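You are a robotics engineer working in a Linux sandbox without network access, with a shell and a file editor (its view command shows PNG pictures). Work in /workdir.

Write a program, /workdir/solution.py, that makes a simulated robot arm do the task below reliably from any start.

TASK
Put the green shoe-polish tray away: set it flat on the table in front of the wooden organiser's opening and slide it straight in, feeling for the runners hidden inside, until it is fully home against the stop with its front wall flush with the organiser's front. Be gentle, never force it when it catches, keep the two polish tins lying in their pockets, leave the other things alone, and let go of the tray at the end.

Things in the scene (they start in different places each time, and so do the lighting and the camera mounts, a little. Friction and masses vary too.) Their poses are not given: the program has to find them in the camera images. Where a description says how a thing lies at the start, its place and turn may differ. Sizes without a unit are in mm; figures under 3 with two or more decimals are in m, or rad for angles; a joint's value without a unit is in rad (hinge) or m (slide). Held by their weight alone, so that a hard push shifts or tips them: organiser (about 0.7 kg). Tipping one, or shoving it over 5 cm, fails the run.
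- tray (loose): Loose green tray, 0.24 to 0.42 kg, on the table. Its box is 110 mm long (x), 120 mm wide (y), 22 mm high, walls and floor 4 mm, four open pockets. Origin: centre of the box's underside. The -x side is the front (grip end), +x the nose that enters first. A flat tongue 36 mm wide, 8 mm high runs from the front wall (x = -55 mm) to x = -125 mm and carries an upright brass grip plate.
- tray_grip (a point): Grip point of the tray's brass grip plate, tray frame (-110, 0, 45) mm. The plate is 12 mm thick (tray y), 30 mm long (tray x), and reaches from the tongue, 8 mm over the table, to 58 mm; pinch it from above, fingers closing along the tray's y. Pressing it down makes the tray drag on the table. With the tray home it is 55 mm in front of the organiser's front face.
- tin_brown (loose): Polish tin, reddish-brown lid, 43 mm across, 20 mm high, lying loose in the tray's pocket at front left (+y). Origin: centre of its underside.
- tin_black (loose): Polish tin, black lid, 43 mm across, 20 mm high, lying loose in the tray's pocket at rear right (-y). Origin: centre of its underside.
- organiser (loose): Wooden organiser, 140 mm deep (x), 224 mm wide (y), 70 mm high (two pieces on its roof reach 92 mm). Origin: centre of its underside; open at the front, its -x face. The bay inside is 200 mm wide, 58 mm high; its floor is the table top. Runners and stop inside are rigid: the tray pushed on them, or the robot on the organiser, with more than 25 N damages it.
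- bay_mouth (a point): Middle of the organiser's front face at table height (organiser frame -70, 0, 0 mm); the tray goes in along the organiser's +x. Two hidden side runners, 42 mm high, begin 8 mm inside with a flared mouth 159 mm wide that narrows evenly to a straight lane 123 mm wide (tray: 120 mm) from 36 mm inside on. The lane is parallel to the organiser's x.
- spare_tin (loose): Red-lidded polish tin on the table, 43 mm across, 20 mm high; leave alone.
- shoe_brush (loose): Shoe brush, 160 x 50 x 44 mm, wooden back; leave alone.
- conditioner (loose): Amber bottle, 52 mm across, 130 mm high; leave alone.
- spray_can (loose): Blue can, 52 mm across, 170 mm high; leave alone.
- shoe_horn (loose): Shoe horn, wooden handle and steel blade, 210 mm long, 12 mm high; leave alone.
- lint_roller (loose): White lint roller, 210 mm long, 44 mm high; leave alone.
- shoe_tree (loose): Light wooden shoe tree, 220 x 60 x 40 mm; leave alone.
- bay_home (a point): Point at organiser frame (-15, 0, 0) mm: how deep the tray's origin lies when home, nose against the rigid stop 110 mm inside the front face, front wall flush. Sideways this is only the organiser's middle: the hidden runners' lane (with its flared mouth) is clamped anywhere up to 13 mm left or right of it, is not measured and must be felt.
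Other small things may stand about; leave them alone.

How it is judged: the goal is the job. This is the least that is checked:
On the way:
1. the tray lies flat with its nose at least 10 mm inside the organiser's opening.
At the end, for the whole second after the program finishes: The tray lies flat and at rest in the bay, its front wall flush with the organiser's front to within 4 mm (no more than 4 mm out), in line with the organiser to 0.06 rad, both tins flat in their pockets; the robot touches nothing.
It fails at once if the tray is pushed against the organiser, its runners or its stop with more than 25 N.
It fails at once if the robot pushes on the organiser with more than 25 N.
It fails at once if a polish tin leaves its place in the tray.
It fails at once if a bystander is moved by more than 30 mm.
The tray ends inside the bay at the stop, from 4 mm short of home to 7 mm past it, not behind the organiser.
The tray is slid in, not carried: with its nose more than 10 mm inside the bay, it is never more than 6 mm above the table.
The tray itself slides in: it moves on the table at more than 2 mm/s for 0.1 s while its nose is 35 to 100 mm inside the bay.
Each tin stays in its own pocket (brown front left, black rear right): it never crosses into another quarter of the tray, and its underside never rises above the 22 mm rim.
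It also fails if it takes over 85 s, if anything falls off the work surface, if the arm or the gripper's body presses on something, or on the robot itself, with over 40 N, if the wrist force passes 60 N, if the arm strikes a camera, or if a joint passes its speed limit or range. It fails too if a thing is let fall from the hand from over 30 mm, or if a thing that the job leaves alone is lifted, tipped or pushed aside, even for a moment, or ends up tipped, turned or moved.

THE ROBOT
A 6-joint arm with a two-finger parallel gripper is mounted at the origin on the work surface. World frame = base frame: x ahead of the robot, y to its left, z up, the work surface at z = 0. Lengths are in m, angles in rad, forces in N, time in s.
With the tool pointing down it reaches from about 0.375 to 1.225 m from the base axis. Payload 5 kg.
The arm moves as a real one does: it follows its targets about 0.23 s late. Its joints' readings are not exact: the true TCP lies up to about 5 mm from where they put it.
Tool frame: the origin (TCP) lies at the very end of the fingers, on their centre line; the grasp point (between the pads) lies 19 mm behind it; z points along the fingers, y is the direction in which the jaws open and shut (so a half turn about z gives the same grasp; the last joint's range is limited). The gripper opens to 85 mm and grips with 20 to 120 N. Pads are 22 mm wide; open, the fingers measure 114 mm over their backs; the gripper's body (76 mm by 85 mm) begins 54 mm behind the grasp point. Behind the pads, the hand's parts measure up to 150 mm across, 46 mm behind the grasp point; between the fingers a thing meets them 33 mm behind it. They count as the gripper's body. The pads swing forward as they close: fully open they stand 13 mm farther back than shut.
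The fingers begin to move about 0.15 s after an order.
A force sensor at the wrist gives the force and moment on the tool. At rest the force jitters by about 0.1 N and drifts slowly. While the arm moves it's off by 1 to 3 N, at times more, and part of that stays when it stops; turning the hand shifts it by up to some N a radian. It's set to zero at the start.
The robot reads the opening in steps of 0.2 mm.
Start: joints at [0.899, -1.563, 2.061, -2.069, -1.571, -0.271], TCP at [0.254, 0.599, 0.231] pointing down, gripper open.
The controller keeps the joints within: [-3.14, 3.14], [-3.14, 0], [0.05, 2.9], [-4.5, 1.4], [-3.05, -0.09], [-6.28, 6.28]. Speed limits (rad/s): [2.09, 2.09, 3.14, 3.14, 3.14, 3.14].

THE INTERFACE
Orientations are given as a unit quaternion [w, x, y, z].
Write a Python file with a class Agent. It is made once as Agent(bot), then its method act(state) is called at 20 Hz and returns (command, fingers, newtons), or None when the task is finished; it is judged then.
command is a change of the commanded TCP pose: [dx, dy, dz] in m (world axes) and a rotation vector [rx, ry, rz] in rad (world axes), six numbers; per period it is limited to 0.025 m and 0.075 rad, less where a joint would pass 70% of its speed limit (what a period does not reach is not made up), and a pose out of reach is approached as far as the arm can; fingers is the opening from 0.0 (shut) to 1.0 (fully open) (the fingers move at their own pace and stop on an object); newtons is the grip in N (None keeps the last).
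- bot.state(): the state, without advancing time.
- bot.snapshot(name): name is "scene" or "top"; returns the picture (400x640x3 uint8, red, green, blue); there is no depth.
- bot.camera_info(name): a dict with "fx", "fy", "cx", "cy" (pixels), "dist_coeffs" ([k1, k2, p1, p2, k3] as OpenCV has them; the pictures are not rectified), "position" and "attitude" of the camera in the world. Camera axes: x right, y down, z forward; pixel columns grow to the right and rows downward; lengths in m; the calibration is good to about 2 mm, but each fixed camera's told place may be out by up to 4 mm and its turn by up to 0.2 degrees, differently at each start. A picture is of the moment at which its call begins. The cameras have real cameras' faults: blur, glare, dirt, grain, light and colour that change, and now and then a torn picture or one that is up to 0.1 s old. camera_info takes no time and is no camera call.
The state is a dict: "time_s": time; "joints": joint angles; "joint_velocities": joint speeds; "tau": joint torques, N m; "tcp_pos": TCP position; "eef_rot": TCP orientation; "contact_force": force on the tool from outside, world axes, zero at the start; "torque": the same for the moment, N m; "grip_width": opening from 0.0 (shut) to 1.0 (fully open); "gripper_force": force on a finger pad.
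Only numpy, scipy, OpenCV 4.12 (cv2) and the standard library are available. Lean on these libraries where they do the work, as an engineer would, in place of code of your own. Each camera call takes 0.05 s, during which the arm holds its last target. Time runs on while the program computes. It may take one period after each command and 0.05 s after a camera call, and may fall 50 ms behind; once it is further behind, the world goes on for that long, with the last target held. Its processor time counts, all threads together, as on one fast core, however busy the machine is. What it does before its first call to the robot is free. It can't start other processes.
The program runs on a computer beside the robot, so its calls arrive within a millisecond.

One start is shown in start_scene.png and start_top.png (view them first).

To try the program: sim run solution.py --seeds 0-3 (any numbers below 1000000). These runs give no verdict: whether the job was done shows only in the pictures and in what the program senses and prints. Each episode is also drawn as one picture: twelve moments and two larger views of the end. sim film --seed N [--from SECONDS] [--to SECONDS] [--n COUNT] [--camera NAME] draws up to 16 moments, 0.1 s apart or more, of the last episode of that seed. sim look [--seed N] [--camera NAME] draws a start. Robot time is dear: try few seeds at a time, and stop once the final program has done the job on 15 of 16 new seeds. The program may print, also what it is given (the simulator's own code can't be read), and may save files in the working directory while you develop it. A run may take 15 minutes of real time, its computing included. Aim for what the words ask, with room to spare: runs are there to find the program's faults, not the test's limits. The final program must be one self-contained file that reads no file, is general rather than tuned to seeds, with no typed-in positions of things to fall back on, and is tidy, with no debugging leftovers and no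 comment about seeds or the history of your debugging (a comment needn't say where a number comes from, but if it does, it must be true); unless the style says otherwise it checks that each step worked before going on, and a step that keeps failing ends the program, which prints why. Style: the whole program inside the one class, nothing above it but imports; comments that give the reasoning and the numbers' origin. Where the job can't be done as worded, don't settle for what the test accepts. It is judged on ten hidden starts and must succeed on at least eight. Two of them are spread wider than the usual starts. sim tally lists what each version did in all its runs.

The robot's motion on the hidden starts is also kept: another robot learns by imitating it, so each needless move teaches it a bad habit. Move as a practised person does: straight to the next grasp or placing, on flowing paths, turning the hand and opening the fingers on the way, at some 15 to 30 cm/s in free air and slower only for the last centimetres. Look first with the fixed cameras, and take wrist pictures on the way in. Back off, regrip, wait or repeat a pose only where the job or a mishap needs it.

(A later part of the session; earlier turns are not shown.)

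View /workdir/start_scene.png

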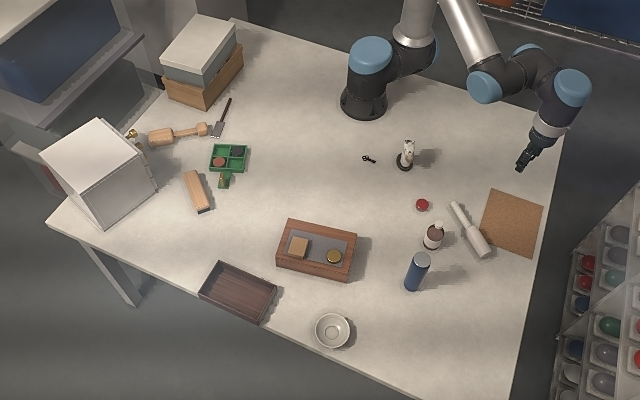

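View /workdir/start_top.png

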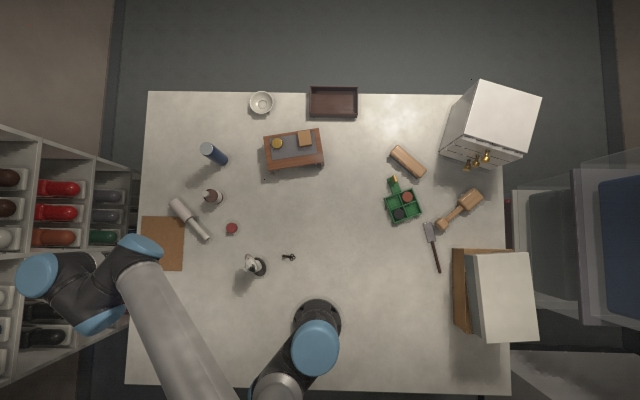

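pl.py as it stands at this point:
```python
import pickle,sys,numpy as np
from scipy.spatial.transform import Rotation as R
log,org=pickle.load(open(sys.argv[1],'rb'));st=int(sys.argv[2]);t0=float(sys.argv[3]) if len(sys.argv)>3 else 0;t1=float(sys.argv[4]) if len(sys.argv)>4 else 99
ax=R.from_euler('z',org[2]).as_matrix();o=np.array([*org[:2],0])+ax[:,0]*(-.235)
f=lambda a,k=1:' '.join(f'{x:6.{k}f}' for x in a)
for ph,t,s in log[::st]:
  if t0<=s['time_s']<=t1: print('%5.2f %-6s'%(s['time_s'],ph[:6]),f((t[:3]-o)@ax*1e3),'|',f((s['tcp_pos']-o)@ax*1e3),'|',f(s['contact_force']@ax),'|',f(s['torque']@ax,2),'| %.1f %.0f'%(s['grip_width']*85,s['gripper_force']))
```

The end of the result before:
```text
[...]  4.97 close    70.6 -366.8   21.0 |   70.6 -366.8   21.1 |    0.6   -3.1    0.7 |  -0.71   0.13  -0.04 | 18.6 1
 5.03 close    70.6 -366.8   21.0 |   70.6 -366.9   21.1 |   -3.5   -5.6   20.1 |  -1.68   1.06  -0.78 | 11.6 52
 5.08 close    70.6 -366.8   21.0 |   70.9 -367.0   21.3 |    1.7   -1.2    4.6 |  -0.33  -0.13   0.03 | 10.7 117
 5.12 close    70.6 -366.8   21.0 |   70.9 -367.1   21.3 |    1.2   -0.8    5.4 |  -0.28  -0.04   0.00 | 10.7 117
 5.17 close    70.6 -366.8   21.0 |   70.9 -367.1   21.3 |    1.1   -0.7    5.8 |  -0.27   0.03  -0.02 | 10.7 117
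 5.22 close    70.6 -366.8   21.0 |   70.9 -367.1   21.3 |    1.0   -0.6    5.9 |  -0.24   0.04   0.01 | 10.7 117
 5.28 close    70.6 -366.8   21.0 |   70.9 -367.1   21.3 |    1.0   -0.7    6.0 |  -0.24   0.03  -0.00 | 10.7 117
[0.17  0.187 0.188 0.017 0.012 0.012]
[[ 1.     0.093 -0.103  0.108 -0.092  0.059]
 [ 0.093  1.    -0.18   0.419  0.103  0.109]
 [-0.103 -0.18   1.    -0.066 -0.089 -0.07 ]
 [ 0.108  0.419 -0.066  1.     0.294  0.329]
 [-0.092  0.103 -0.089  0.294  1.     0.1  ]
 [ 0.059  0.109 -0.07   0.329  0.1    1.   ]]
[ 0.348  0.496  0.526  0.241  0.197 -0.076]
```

```bash
cd /workdir; cat > solution.py <<'E'
import cv2
import numpy as np
from scipy.interpolate import BSpline
from scipy.ndimage import gaussian_filter1d
from scipy.optimize import least_squares
from scipy.spatial.transform import Rotation


class Agent:
    """Finds tray and organiser, carries the tray to the opening and slides it home by feel.

    The job is one generator, run(): each yield is one control period, in which
    self.target (commanded TCP x, y, z and yaw; the tool always points down) may change.
    A thing's pose is (x, y, yaw) on the table. Units are m, rad, N, s unless stated.
    """

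    class Failed(Exception):
        """A step did not work; the message says why."""

    PERIOD = 0.05
    LAG = 0.23                      # the arm follows its target this late

    # The top camera is nearer and looks straight down, so the same mounting error
    # displaces its view of the table less: it gets the larger share.
    CAMERA_SHARE = {"top": 0.65, "scene": 0.35}

    # Appearance models, in mm in the thing's own frame. Sizes are from the task, except
    # the tins' places and the mat and pieces on the roof, which are read off the pictures.
    #   hue: RGB weights summing to zero, so that the table and shadows on it give 0
    #   plane, cell: height and resolution (m) of the plan view that is searched
    #   patches: (x0, x1, y0, y1, strength of the hue), painted in order
    #   sides: (x0, y0, x1, y1, bottom, top), anticlockwise, stopping short of the corners
    TRAY = dict(
        name="tray", hue=(-0.6, 1.0, -0.4), plane=0.015, cell=0.005,
        patches=[(-55, 55, -60, 60, 1), (-125, -55, -18, 18, 1), (-47, -7, 9, 49, -0.5),
                 (7, 47, -49, -9, 0), (-125, -95, -6, 6, 0.3)],
        sides=[(55, -54, 55, 54, 0, 22), (49, 60, -49, 60, 0, 22), (-49, -60, 49, -60, 0, 22),
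               (-55, 54, -55, 28, 0, 22), (-55, -28, -55, -54, 0, 22),
               (-70, 18, -120, 18, 0, 8), (-120, -18, -70, -18, 0, 8)])
    ORGANISER = dict(
        name="organiser", hue=(1.0, -0.4, -0.6), plane=0.070, cell=0.007,
        patches=[(-70, 70, -112, 112, 1), (-33, 55, -90, 90, 0), (0, 55, -75, -27, 1),
                 (11, 49, 40, 78, 1)],
        sides=[(70, -104, 70, 104, 0, 70), (62, 112, -62, 112, 0, 70),
               (-62, -112, 62, -112, 0, 70), (-70, 90, -70, -90, 58, 70)])
    # At the opening the organiser hides the tray's nose, and the fingers its tongue.
    TRAY_AT_OPENING = dict(
        hue=TRAY["hue"],
        sides=[(30, 60, -49, 60, 0, 22), (-49, -60, 30, -60, 0, 22),
               (-55, 56, -55, 26, 0, 22), (-55, -26, -55, -56, 0, 22)])
    MIN_MATCH = 0.6                 # true matches correlate at 0.8 to 0.9
    MIN_OUTLINE = 0.5               # share of an outline that must lie on picture edges

    # Geometry from the task. "Depth" is how far the nose is inside the front face.
    GRIP_TO_CENTRE = 0.110
    GRIP_TO_NOSE = 0.165
    FRONT_TO_CENTRE = 0.070
    FLARE_START, FLARE_END, HOME = 0.008, 0.036, 0.110
    FLARE_SLOPE = 18 / 28           # each runner closes in by 18 mm over 28 mm

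    GRASP_HEIGHT = 0.023            # pads cover most of the plate, tips 15 mm over the tongue
    OPENING = 0.46                  # 39 mm: 13 mm spare each side of the plate, yet slim
    CARRY_LIFT = 0.115              # the tray passes above the organiser's 92 mm

    # The organiser slides at about 3 N (measured), far below the 25 N that damage it, so
    # touches must be felt well under that. Slow sliding shows about 0.2 N of noise.
    SIDE_TOUCH = 0.5
    FRONT_TOUCH = 1.0
    SENSOR_HEIGHT = 0.235           # over the sliding tray: measured moment / side force
    TABLE_FRICTION = 0.3            # measured drag / load of the tray

    def __init__(self, bot):
        self.bot = bot
        self.state = bot.state()
        tool_x = Rotation.from_quat(self.state["eef_rot"], scalar_first=True).apply([1, 0, 0])
        self.target = np.array([*self.state["tcp_pos"], np.arctan2(tool_x[1], tool_x[0])])
        self.fingers, self.newtons = 1.0, 20.0
        self.job = self.run()

    def act(self, state):
        self.state = state
        before = self.target.copy()
        try:
            next(self.job)
        except StopIteration:
            return None
        except self.Failed as reason:
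            print(f"Stopped: {reason}")
            return None
        step = self.target - before
        return [*step[:3], 0.0, 0.0, step[3]], self.fingers, self.newtons

    # ------------------------------------------------------------------ the job

    def run(self):
        lookout = self.target.copy()
        for _ in range(2):
            tray, self.organiser, self.organiser_in_scene = self.survey()
            if (yield from self.grasp(tray)):
                break
            # Missed: clear the cameras' view and look again.
            yield from self.release()
            yield from self.glide([[*self.target[:2], lookout[2], self.target[3]]] * 2 + [lookout])
        else:
            raise self.Failed("the fingers missed the grip plate twice")
        yield from self.carry(tray)
        yield from self.set_down()
        self.sight_opening()
        try:
            yield from self.slide_home()
        except self.Failed as reason:
            # The tray lies on the table, so it is safe to let go of it before ending.
            print(f"Stopped: {reason}")
        yield from self.release()
        yield from self.glide([self.target + [0, 0, 0.07, 0]])

    def grasp(self, tray):
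        """Sweep over to the grip plate and pinch it; returns whether it is held."""
        start = self.target.copy()
        grip = tray[:2] - self.GRIP_TO_CENTRE * self.turn(tray[2])[:2, 0]
        # A half turn gives the same grasp, so a quarter turn is the most that is needed.
        yaw = start[3] + self.wrap(2 * (tray[2] - start[3])) / 2
        # Stay at the start's height, above the 170 mm can, and bow the path outward
        # where a straight one would come near the arm's inner limit of 0.375 m.
        middle = (start[:2] + grip) / 2
        middle *= max(1.0, 0.47 / np.linalg.norm(middle))
        self.fingers, self.newtons = self.OPENING, 20.0
        yield from self.glide([[*middle, start[2], (start[3] + yaw) / 2],
                               [*(grip + 0.1 * (middle - grip)), 0.21, yaw], [*grip, 0.13, yaw],
                               [*grip, 0.08, yaw], [*grip, self.GRASP_HEIGHT, yaw]])
        if not (yield from self.until(lambda: self.distance_to_go() < 0.004, 1.0)):
            raise self.Failed("the hand did not reach the grip plate")
        # Close softly, so that the tray centres itself; then squeeze fully, because its
        # weight hangs 0.1 m in front of the pads and must not twist out of them.
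        self.fingers = 0.0
        yield from self.until(lambda: self.state["gripper_force"] > 12, 1.5)
        self.newtons = 120.0
        firm = yield from self.until(lambda: self.state["gripper_force"] > 90, 1.0)
        self.rest_height = self.state["tcp_pos"][2]
        return firm and abs(self.state["grip_width"] * 0.085 - 0.012) < 0.004

    def carry(self, tray):
        """Lift, turn and lower the tray in one arc, to just over the table at the opening."""
        # 35 mm before the front face covers the cameras' and the arm's errors; go
        # closer only if the hand would otherwise be inside the arm's inner limit.
        ahead = self.turn(self.organiser[2])[:2, 0]
        for gap in (0.035, 0.030, 0.025):
            goal = self.organiser[:2] - (self.FRONT_TO_CENTRE + gap + self.GRIP_TO_NOSE) * ahead
            if np.linalg.norm(goal) > 0.375:
                break
        start = self.target.copy()
        end = np.array([*goal, self.rest_height + 0.004,
                        start[3] + self.wrap(self.organiser[2] - tray[2])])
        up = np.array([0, 0, self.CARRY_LIFT, 0])
        yield from self.glide([start + up / 2, start + up, end + up, end + up / 2, end])
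        if self.state["gripper_force"] < 60:
            raise self.Failed("the tray slipped from the fingers")

    def set_down(self):
        """Lower until the table takes weight: slowly, as 1 mm too far presses with 30 N."""
        loads = []
        while self.target[2] > self.rest_height - 0.006:
            load, height = self.state["contact_force"][2], self.state["tcp_pos"][2]
            # The first readings come while the lagging arm is still in the air.
            if len(loads) >= 5 and load > np.median(loads) + 1.2:
                self.hanging_load = np.median(loads)
                self.target[2] = height
                yield
                return
            loads.append(load)
            if height - self.target[2] < 0.003:
                self.target[2] -= 0.004 * self.PERIOD
            yield
        raise self.Failed("the tray did not meet the table")

    def sight_opening(self):
        """Fix self.entry, the TCP position that has the nose in the middle of the opening.

        Tray and organiser seen by one camera give their offset free of the camera's and
        the arm's errors. self.slack is how far the depth may then be wrong.
        """
        self.axes = self.turn(self.organiser[2])
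        ahead = self.axes[:, 0]
        self.entry = [*self.organiser[:2], 0] - (self.FRONT_TO_CENTRE + self.GRIP_TO_NOSE) * ahead
        self.slack = 0.018
        expected = self.organiser_in_scene.copy()
        expected[:2] += (self.state["tcp_pos"] + self.GRIP_TO_CENTRE * ahead)[:2] - self.organiser[:2]
        seen = self.look_again(self.TRAY_AT_OPENING, expected)
        if seen is None:
            print("The tray cannot be made out at the opening; going by feel alone.")
            return
        self.entry[:2] -= (seen - expected)[:2]
        self.slack = 0.004

    def slide_home(self):
        """Slide in to the stop; where the tray catches earlier, ease back and line up anew."""
        for _ in range(4):
            resisted, free_side = yield from self.slide()
            # The depth counts from where the organiser is now, should it have given way.
            seen = self.look_again(self.ORGANISER, self.organiser_in_scene)
            moved = np.zeros(3) if seen is None else seen - self.organiser_in_scene
            self.organiser_in_scene += moved
            self.entry[:2] += moved[:2]
            depth = self.in_bay(self.state["tcp_pos"])[0]
            if depth > self.HOME - self.slack:
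                if not resisted and moved[:2] @ self.axes[:2, 0] < 0.001:
                    raise self.Failed(f"no stop was found by {depth * 1000:.0f} mm")
                print(f"The tray is home against the stop, {depth * 1000:.0f} mm in.")
                return
            print(f"The tray caught {depth * 1000:.0f} mm in; easing back.")
            # Follow the organiser's turn, about the nose. Before the lane there is room
            # to step well clear of the catch; in the lane only 1.5 mm.
            axes = self.turn(moved[2]) @ self.axes
            swing = self.GRIP_TO_NOSE * (self.axes - axes)[:, 0]
            self.axes = axes
            aside = free_side * (0.005 if depth < self.FLARE_END - 0.008 else 0.001)
            yield from self.glide([self.target + [*(swing + axes @ [-0.008, aside, 0]), moved[2]]],
                                  speed=0.03)
            yield from self.until(lambda: self.distance_to_go() < 0.001, 0.5)
        raise self.Failed("the tray keeps catching short of the stop")

    def slide(self):
        """Push the tray along the table, giving way to the runners, until something stops it.

        Returns whether it was resisted, and the side (+1 left) away from that contact.
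        """
        start, aim = self.in_bay(self.target[:3])[:2]
        free = []                   # recent readings with only the table touching the tray
        speed, blocked = 0.0, 0
        for _ in range(int(15 / self.PERIOD)):
            depth, lateral = self.in_bay(self.state["tcp_pos"])[:2]
            ordered_depth, ordered_lateral = self.in_bay(self.target[:3])[:2]
            force = self.state["contact_force"] @ self.axes
            moment = self.state["torque"] @ self.axes
            support = force[2] - self.hanging_load
            # Resistance beyond the table's drag; side force, mostly from the less noisy
            # moment; twist. The sensor's offset wanders, so compare with free sliding.
            reading = np.array([-force[0] - self.TABLE_FRICTION * support,
                                0.3 * force[1] + 0.7 * moment[0] / self.SENSOR_HEIGHT, moment[2]])
            if depth < max(start + 0.003, self.FLARE_START - self.slack - 0.002):
                resistance = side = twist = 0.0
                if free and reading[0] - free[0][0] > 6 * self.FRONT_TOUCH:
                    raise self.Failed("something blocks the way to the opening")
            else:
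                resistance, side, twist = reading - np.median(free[-20:], axis=0)
            at_side, at_front = abs(side) > self.SIDE_TOUCH, resistance > self.FRONT_TOUCH
            if not (at_side or at_front):
                free.append(reading)

            # A runner lets go once the tray steps aside; the stop or a catch does not.
            near_home = depth > self.HOME - self.slack
            blocked = blocked + 1 if at_front else 0
            if blocked >= (4 if near_home else 16):
                return True, -np.sign(twist - self.GRIP_TO_NOSE * side)
            if depth > self.HOME + self.slack + 0.003:
                return False, 0

            # The depth of a touch on the flare tells how far aside the lane lies;
            # 0.7 mm more makes for the middle of its 3 mm of play.
            if at_side:
                flare_left = max(0.0, self.FLARE_END - depth - (self.slack - 0.004))
                aim = lateral + np.sign(side) * (self.FLARE_SLOPE * flare_left + 0.0007)
            sideways = np.clip(8 * (aim - ordered_lateral), -0.015, 0.015)
            if depth < 0:
                aim = 0.0

            # The lagging arm runs on for 0.23 s after a touch, so creep where one is due.
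            wanted = np.interp(
                ordered_depth,
                [-0.008 - self.slack, self.FLARE_START - self.slack + 0.004,
                 self.FLARE_END + self.slack, self.FLARE_END + self.slack + 0.008,
                 self.HOME - self.slack - 0.016, self.HOME - self.slack],
                [0.05, 0.011, 0.011, 0.04, 0.04, 0.007])
            speed = 0.0 if at_front or abs(side) > 2 * self.SIDE_TOUCH else min(wanted, speed + 0.008)

            # Leave 2 N, about half the tray's weight, on the table: it slides without dragging.
            rise = np.clip(0.0002 * (support - 2.0), -0.001, 0.002)
            self.target[:3] += self.axes @ [speed, sideways, rise] * self.PERIOD
            yield
        raise self.Failed("the tray makes no headway in the bay")

    def release(self):
        self.fingers = self.OPENING
        if not (yield from self.until(lambda: self.state["grip_width"] > 0.6 * self.OPENING, 1.5)):
            raise self.Failed("the fingers did not open")

    # ------------------------------------------------------------------- motion

    def glide(self, points, speed=0.30):
        """Follow a B-spline from the present target past the control points to the last."""
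        points = np.array([self.target, *points])
        degree = min(3, len(points) - 1)
        knots = np.pad(np.linspace(0, 1, len(points) - degree + 1), degree, mode="edge")
        path = BSpline(knots, points, degree)(np.linspace(0, 1, 400))
        # A radian counts as 0.25 m, so turning stays at 1.2 rad/s, under the 1.5 allowed.
        steps = np.diff(path, axis=0)
        lengths = np.maximum(np.linalg.norm(steps[:, :3], axis=1), 0.25 * abs(steps[:, 3])) + 1e-9
        along = np.r_[0, np.cumsum(lengths)]
        # Speed up at 0.6 m/s2 and brake at 0.35 m/s2: far too little to unseat a tin.
        pace = np.minimum(speed, np.sqrt(2 * np.minimum(0.6 * along, 0.35 * (along[-1] - along))))
        times = np.r_[0, np.cumsum(2 * lengths / (pace[1:] + pace[:-1]))]
        for now in np.linspace(0, times[-1], int(np.ceil(times[-1] / self.PERIOD)) + 1)[1:]:
            # Once under way, tray and sensor error make under 10 N; more is a collision.
            if now > 2 * self.LAG and np.linalg.norm(self.state["contact_force"]) > 20:
                raise self.Failed("the hand or the tray met something on the way")
            self.target = np.array([np.interp(now, times, column) for column in path.T])
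            yield

    def until(self, condition, seconds):
        """Hold the target until the condition is met; returns whether it was in time."""
        for _ in range(round(seconds / self.PERIOD)):
            if condition():
                return True
            yield
        return False

    def distance_to_go(self):
        return np.linalg.norm(self.target[:3] - self.state["tcp_pos"])

    def in_bay(self, tcp):
        """Depth of the nose, its offset to the left, and height, for a TCP position."""
        return (tcp - self.entry) @ self.axes

    @staticmethod
    def turn(yaw):
        return Rotation.from_euler("z", yaw).as_matrix()

    @staticmethod
    def wrap(angle):
        return (angle + np.pi) % (2 * np.pi) - np.pi

    # ------------------------------------------------------------------- vision

    def survey(self):
        """Poses of the tray, the organiser, and the organiser as the scene camera has it."""
        for _ in range(3):
            views = {name: self.photograph(name, 3) for name in self.CAMERA_SHARE}
            tray, _ = self.locate(views, self.TRAY)
            organiser, by_camera = self.locate(views, self.ORGANISER)
            if tray is not None and organiser is not None:
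                return tray, organiser, by_camera["scene"]
        raise self.Failed(f"the {'tray' if tray is None else 'organiser'} is not to be seen")

    def locate(self, views, model):
        """Mean pose over the cameras that see the thing well (or None), and each one's own."""
        rough, match = self.search(views.values(), model)
        poses, weights = {}, []
        for name, view in views.items():
            poses[name], outline = self.fit(view, model, rough)
            weights.append(self.CAMERA_SHARE[name] * (outline > self.MIN_OUTLINE))
        if match < self.MIN_MATCH or not any(weights):
            return None, poses
        return np.average(list(poses.values()), axis=0, weights=weights), poses

    def look_again(self, model, expected):
        """Pose (or None) from the scene camera, whose view the arm leaves free at the bay."""
        for frames in (1, 3):
            pose, outline = self.fit(self.photograph("scene", frames), model, expected)
            if outline > self.MIN_OUTLINE and np.all(abs(pose - expected) < [0.025, 0.025, 0.1]):
                return pose
        return None

    def photograph(self, name, frames):
        """Calibration and picture; the median of the frames drops grain and a torn one."""
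        view = dict(self.bot.camera_info(name))
        view["axes"] = Rotation.from_quat(view["attitude"], scalar_first=True).as_matrix()
        shots = [self.bot.snapshot(name) for _ in range(frames)]
        low, high = np.minimum(shots[0], shots[-1]), np.maximum(shots[0], shots[-1])
        view["image"] = np.clip(shots[frames // 2], low, high).astype(np.float32)
        # Most of the area before the robot is bare table: scale its colour to (1, 1, 1).
        x, y = np.meshgrid(np.linspace(0.2, 0.8, 25), np.linspace(-0.45, 0.45, 35))
        view["image"] /= np.median(self.sample(view, np.dstack([x, y, 0 * x])), axis=(0, 1))
        return view

    @staticmethod
    def sample(view, points):
        """Colours at a 2-D array of world points (both cameras report no distortion)."""
        p = ((points - view["position"]) @ view["axes"]).astype(np.float32)
        u = np.float32(view["fx"] * p[..., 0] / p[..., 2] + view["cx"])
        v = np.float32(view["fy"] * p[..., 1] / p[..., 2] + view["cy"])
        return cv2.remap(view["image"], u, v, cv2.INTER_CUBIC)

    def tint(self, view, points, model, damping):
        """Strength of the model's hue for the brightness; damping calms dark pixels."""
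        rgb = self.sample(view, points)
        return rgb @ np.float32(model["hue"]) / (rgb.mean(axis=-1).clip(0) + damping)

    def search(self, views, model):
        """Rough pose and its score: turned templates matched on a plan view of the table."""
        cell = model["cell"]
        x, y = np.mgrid[0.1:1.1:cell, -0.75:0.75:cell]
        grid = np.dstack([x, y, np.full_like(x, model["plane"])])
        # With both cameras added up, a smudge or glare in one of them does no harm.
        plan = sum(self.tint(view, grid, model, 0.1).clip(-0.2, 0.4) for view in views)
        half = int(0.14 / cell)     # both things fit within 140 mm of their origin
        a, b = np.mgrid[-half:half + 1, -half:half + 1] * cell * 1000
        upright = np.zeros(a.shape, np.float32)
        for x0, x1, y0, y1, strength in model["patches"]:
            upright[(a >= x0) & (a <= x1) & (b >= y0) & (b <= y1)] = strength
        found = []
        for degrees in range(0, 360, 6):
            turned = cv2.warpAffine(upright, cv2.getRotationMatrix2D((half, half), degrees, 1), a.shape)
            _, score, _, (j, i) = cv2.minMaxLoc(cv2.matchTemplate(plan, turned, cv2.TM_CCOEFF_NORMED))
            found.append((score, x[i + half, 0], y[0, j + half], np.radians(degrees)))
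        score, *pose = max(found)
        return np.array(pose), score

    def outline(self, view, model, pose):
        """Points every 4 mm on the silhouette, with outward normals, in the thing's frame."""
        eye = (view["position"] - np.array([*pose[:2], 0])) @ self.turn(pose[2])
        points, normals = [], []
        for x0, y0, x1, y1, bottom, top in np.array(model["sides"]) / 1000:
            length = np.hypot(x1 - x0, y1 - y0)
            normal = np.array([y1 - y0, x0 - x1, 0]) / length
            # A side facing the camera ends at its bottom edge, an averted one at its top.
            z = bottom if normal @ (eye - [x0, y0, 0]) > 0 else top
            count = int(length / 0.004)
            points.extend(np.linspace([x0, y0, z], [x1, y1, z], count))
            normals.extend([normal] * count)
        return np.array(points), np.array(normals)

    def fit(self, view, model, pose):
        """Draw the silhouette onto the picture's edges; returns pose and the share that fits."""
        pose = pose.copy()
        for reach in (0.016, 0.008, 0.006):
            points, normals = self.outline(view, model, pose)
            axes = self.turn(pose[2])
            # The edge is where the hue falls fastest going outward. Profiles are sampled
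            # every 0.25 mm, with 16 samples spare at each end for the smoothing.
            steps = np.arange(-reach - 0.004, reach + 0.0041, 0.00025)
            rays = (points[:, None] + steps[:, None] * normals[:, None]) @ axes.T + [*pose[:2], 0]
            tint = self.tint(view, rays, model, 0.3)
            tint = tint.clip(-0.05, np.percentile(tint[:, steps < 0], 70))
            fall = -gaussian_filter1d(tint, 7, axis=1, order=1, mode="nearest")[:, 16:-16]
            offset, strength = steps[16 + fall.argmax(axis=1)], fall.max(axis=1)
            weight = np.clip(strength / max(np.median(strength), 1e-9), 0, 1)
            # Unknowns: shift, turn, and a margin all round that takes up the blur's bias.
            lever = np.cross(points, normals)[:, 2]
            design = np.column_stack([normals[:, :2], lever, np.ones(len(lever))])
            change = least_squares(
                lambda p: weight * (design @ p - offset), np.zeros(4),
                jac=lambda p: weight[:, None] * design,
                loss="soft_l1", f_scale=0.0007, x_scale=[1, 1, 10, 1], ftol=1e-4).x
            pose += [*(axes[:2, :2] @ change[:2]), change[2]]
        return pose, np.mean((abs(design @ change - offset) < 0.002) & (weight > 0.3))
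E
cat > devtail.py <<'E'

import pickle
Base=Agent
class Agent(Base):
    def __init__(s,bot):
        super().__init__(bot); s.log=[]; s.views=[]; s.fits=[]
    def photograph(s,n,f):
        v=super().photograph(n,f); s.views.append(v); return v
    def fit(s,v,m,p):
        r=super().fit(v,m,p); s.fits.append((p.copy(),r[0].copy(),r[1])); return r
    def act(s,st):
        g=s.job; ph='run'
        while getattr(g,'gi_yieldfrom',None) is not None:
            g=g.gi_yieldfrom
            if g.__name__ not in('glide','until'): ph=g.__name__
        s.log.append((ph,s.target.copy(),st))
        if ph=='slide' and not hasattr(s,'e0'): s.e0=s.entry.copy()
        r=super().act(st)
        if r is None:
            s.photograph('scene',3)
            for v in s.views: v['image']=v['image'].astype(np.float16)
            n='data/run_%d.pkl'%int(abs(s.views[0]['position'][0]*1e9)%1e6); print(n)
            pickle.dump({k:v for k,v in s.__dict__.items() if k not in('bot','job')},open(n,'wb'))
        return r
E
cat > go.sh <<'E'
cat solution.py devtail.py $2 > dev.py; sim run dev.py --seeds $1 > run.log
awk '/^seed [0-9]+:/{s=$2;sub(":","",s)} /data\/run_/{system("mv "$1" data/r"s".pkl")}' run.log; grep -v -e data/run_ -e printed: run.log
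E
cat > pl.py <<'E'
import pickle,sys,numpy as np
from scipy.spatial.transform import Rotation as R
D=pickle.load(open(f'data/r{sys.argv[1]}.pkl','rb'));st=int(sys.argv[2]);t0=float(sys.argv[3]) if len(sys.argv)>3 else 0;t1=float(sys.argv[4]) if len(sys.argv)>4 else 99
ax=R.from_euler('z',D['organiser'][2]).as_matrix();o=D['e0']
f=lambda a,k=1:' '.join(f'{x:5.{k}f}' for x in a)
for ph,t,s in D['log'][::st]:
  if t0<=s['time_s']<=t1: print('%5.2f %-5s'%(s['time_s'],ph[:5]),f((t[:3]-o)@ax*1e3),'|',f((s['tcp_pos']-o)@ax*1e3),'|',f(s['contact_force']@ax),'|',f(s['torque']@ax,2),'| %.1f %.0f'%(s['grip_width']*85,s['gripper_force']))
E
cat > sm.py <<'E'
import pickle,sys,numpy as np,itertools
from scipy.spatial.transform import Rotation as R
np.set_printoptions(precision=1,suppress=True,linewidth=200)
for sd in sys.argv[1:]:
    D=pickle.load(open(f'data/r{sd}.pkl','rb'));ax=R.from_euler('z',D['organiser'][2]).as_matrix()
    out=[]
    for ph,g in itertools.groupby(D['log'],lambda l:l[0]):
        g=list(g)
        if ph!='run': out.append('%s %.1fs %.0fN'%(ph,len(g)*.05,max(np.linalg.norm(l[2]['contact_force']) for l in g)))
        if ph=='set_down': dz=g[-1][1][2]-D['rest_height']
    print(sd,'org',(D['organiser']*1e3).round(),'tray',(D['fits'][0][1]*1e3).round(),', '.join(out),'dz %.1f'%(dz*1e3))
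    print('    q',[round(float(f[2]),2) for f in D['fits']],*[((f[1]-f[0])@ax*1e3) for f in D['fits'][4:]])
E
bash go.sh 1-4; python3 sm.py 1 2 3 4
```

```text
seed 1: ran (19.32 s, 0.07 s of it while the program computed)
  peaks (forces smoothed over 0.04 s; joint_speed as a share of its limit): {'wrist_N': 9.22, 'joint_speed': 0.35}
    The tray is home against the stop, 108 mm in.
seed 2: ran (18.52 s, 0.07 s of it while the program computed)
  peaks (forces smoothed over 0.04 s; joint_speed as a share of its limit): {'wrist_N': 7.52, 'joint_speed': 0.34}
    The tray is home against the stop, 113 mm in.
seed 3: ran (21.22 s, 0.07 s of it while the program computed)
  peaks (forces smoothed over 0.04 s; joint_speed as a share of its limit): {'wrist_N': 5.63, 'joint_speed': 0.54}
    The tray is home against the stop, 108 mm in.
seed 4: ran (18.57 s, 0.07 s of it while the program computed)
  peaks (forces smoothed over 0.04 s; joint_speed as a share of its limit): {'wrist_N': 8.88, 'joint_speed': 0.51}
    The tray is home against the stop, 108 mm in.
seed 1 drawn, picture: /workdir/pics/film_17_1.png
seed 2 drawn, picture: /workdir/pics/film_17_2.png
seed 3 drawn, picture: /workdir/pics/film_17_3.png
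seed 4 drawn, picture: /workdir/pics/film_17_4.png
4 run
1 org [706.  92. 180.] tray [ 512. -284.  679.] grasp 5.0s 9N, carry 2.5s 8N, set_down 0.9s 5N, slide 8.1s 5N, release 0.2s 5N dz 2.0
    q [0.91, 0.77, 0.99, 0.99, 0.73, 0.94] [-8.2  4.9  4.6] [ 1.8  1.5 -5. ]
2 org [ 702.   89. 6119.] tray [ 584. -191. 6185.] grasp 4.4s 7N, carry 2.2s 8N, set_down 1.1s 5N, slide 7.8s 5N, release 0.2s 5N dz 1.0
    q [0.86, 0.77, 0.96, 0.99, 0.87, 0.93] [  2.6   1.7 -10.6] [ 0.6 -0.2  1. ]
3 org [677. 109.  36.] tray [ 542. -283. 2103.] grasp 5.2s 11N, carry 2.9s 6N, set_down 0.8s 6N, slide 9.5s 4N, release 0.2s 4N dz 2.5
    q [0.83, 0.74, 0.77, 0.94, 0.6, 0.89] [ -4.    0.3 -12.4] [  3.4   2.2 -21.7]
4 org [ 701.    8. 6114.] tray [ 508. -248. 1256.] grasp 5.0s 6N, carry 2.6s 8N, set_down 0.7s 6N, slide 7.4s 4N, release 0.2s 4N dz 2.6
    q [0.85, 0.77, 0.99, 0.87, 0.85, 0.87] [-10.8   0.1  -2.6] [0.7 0.3 0.3]
```

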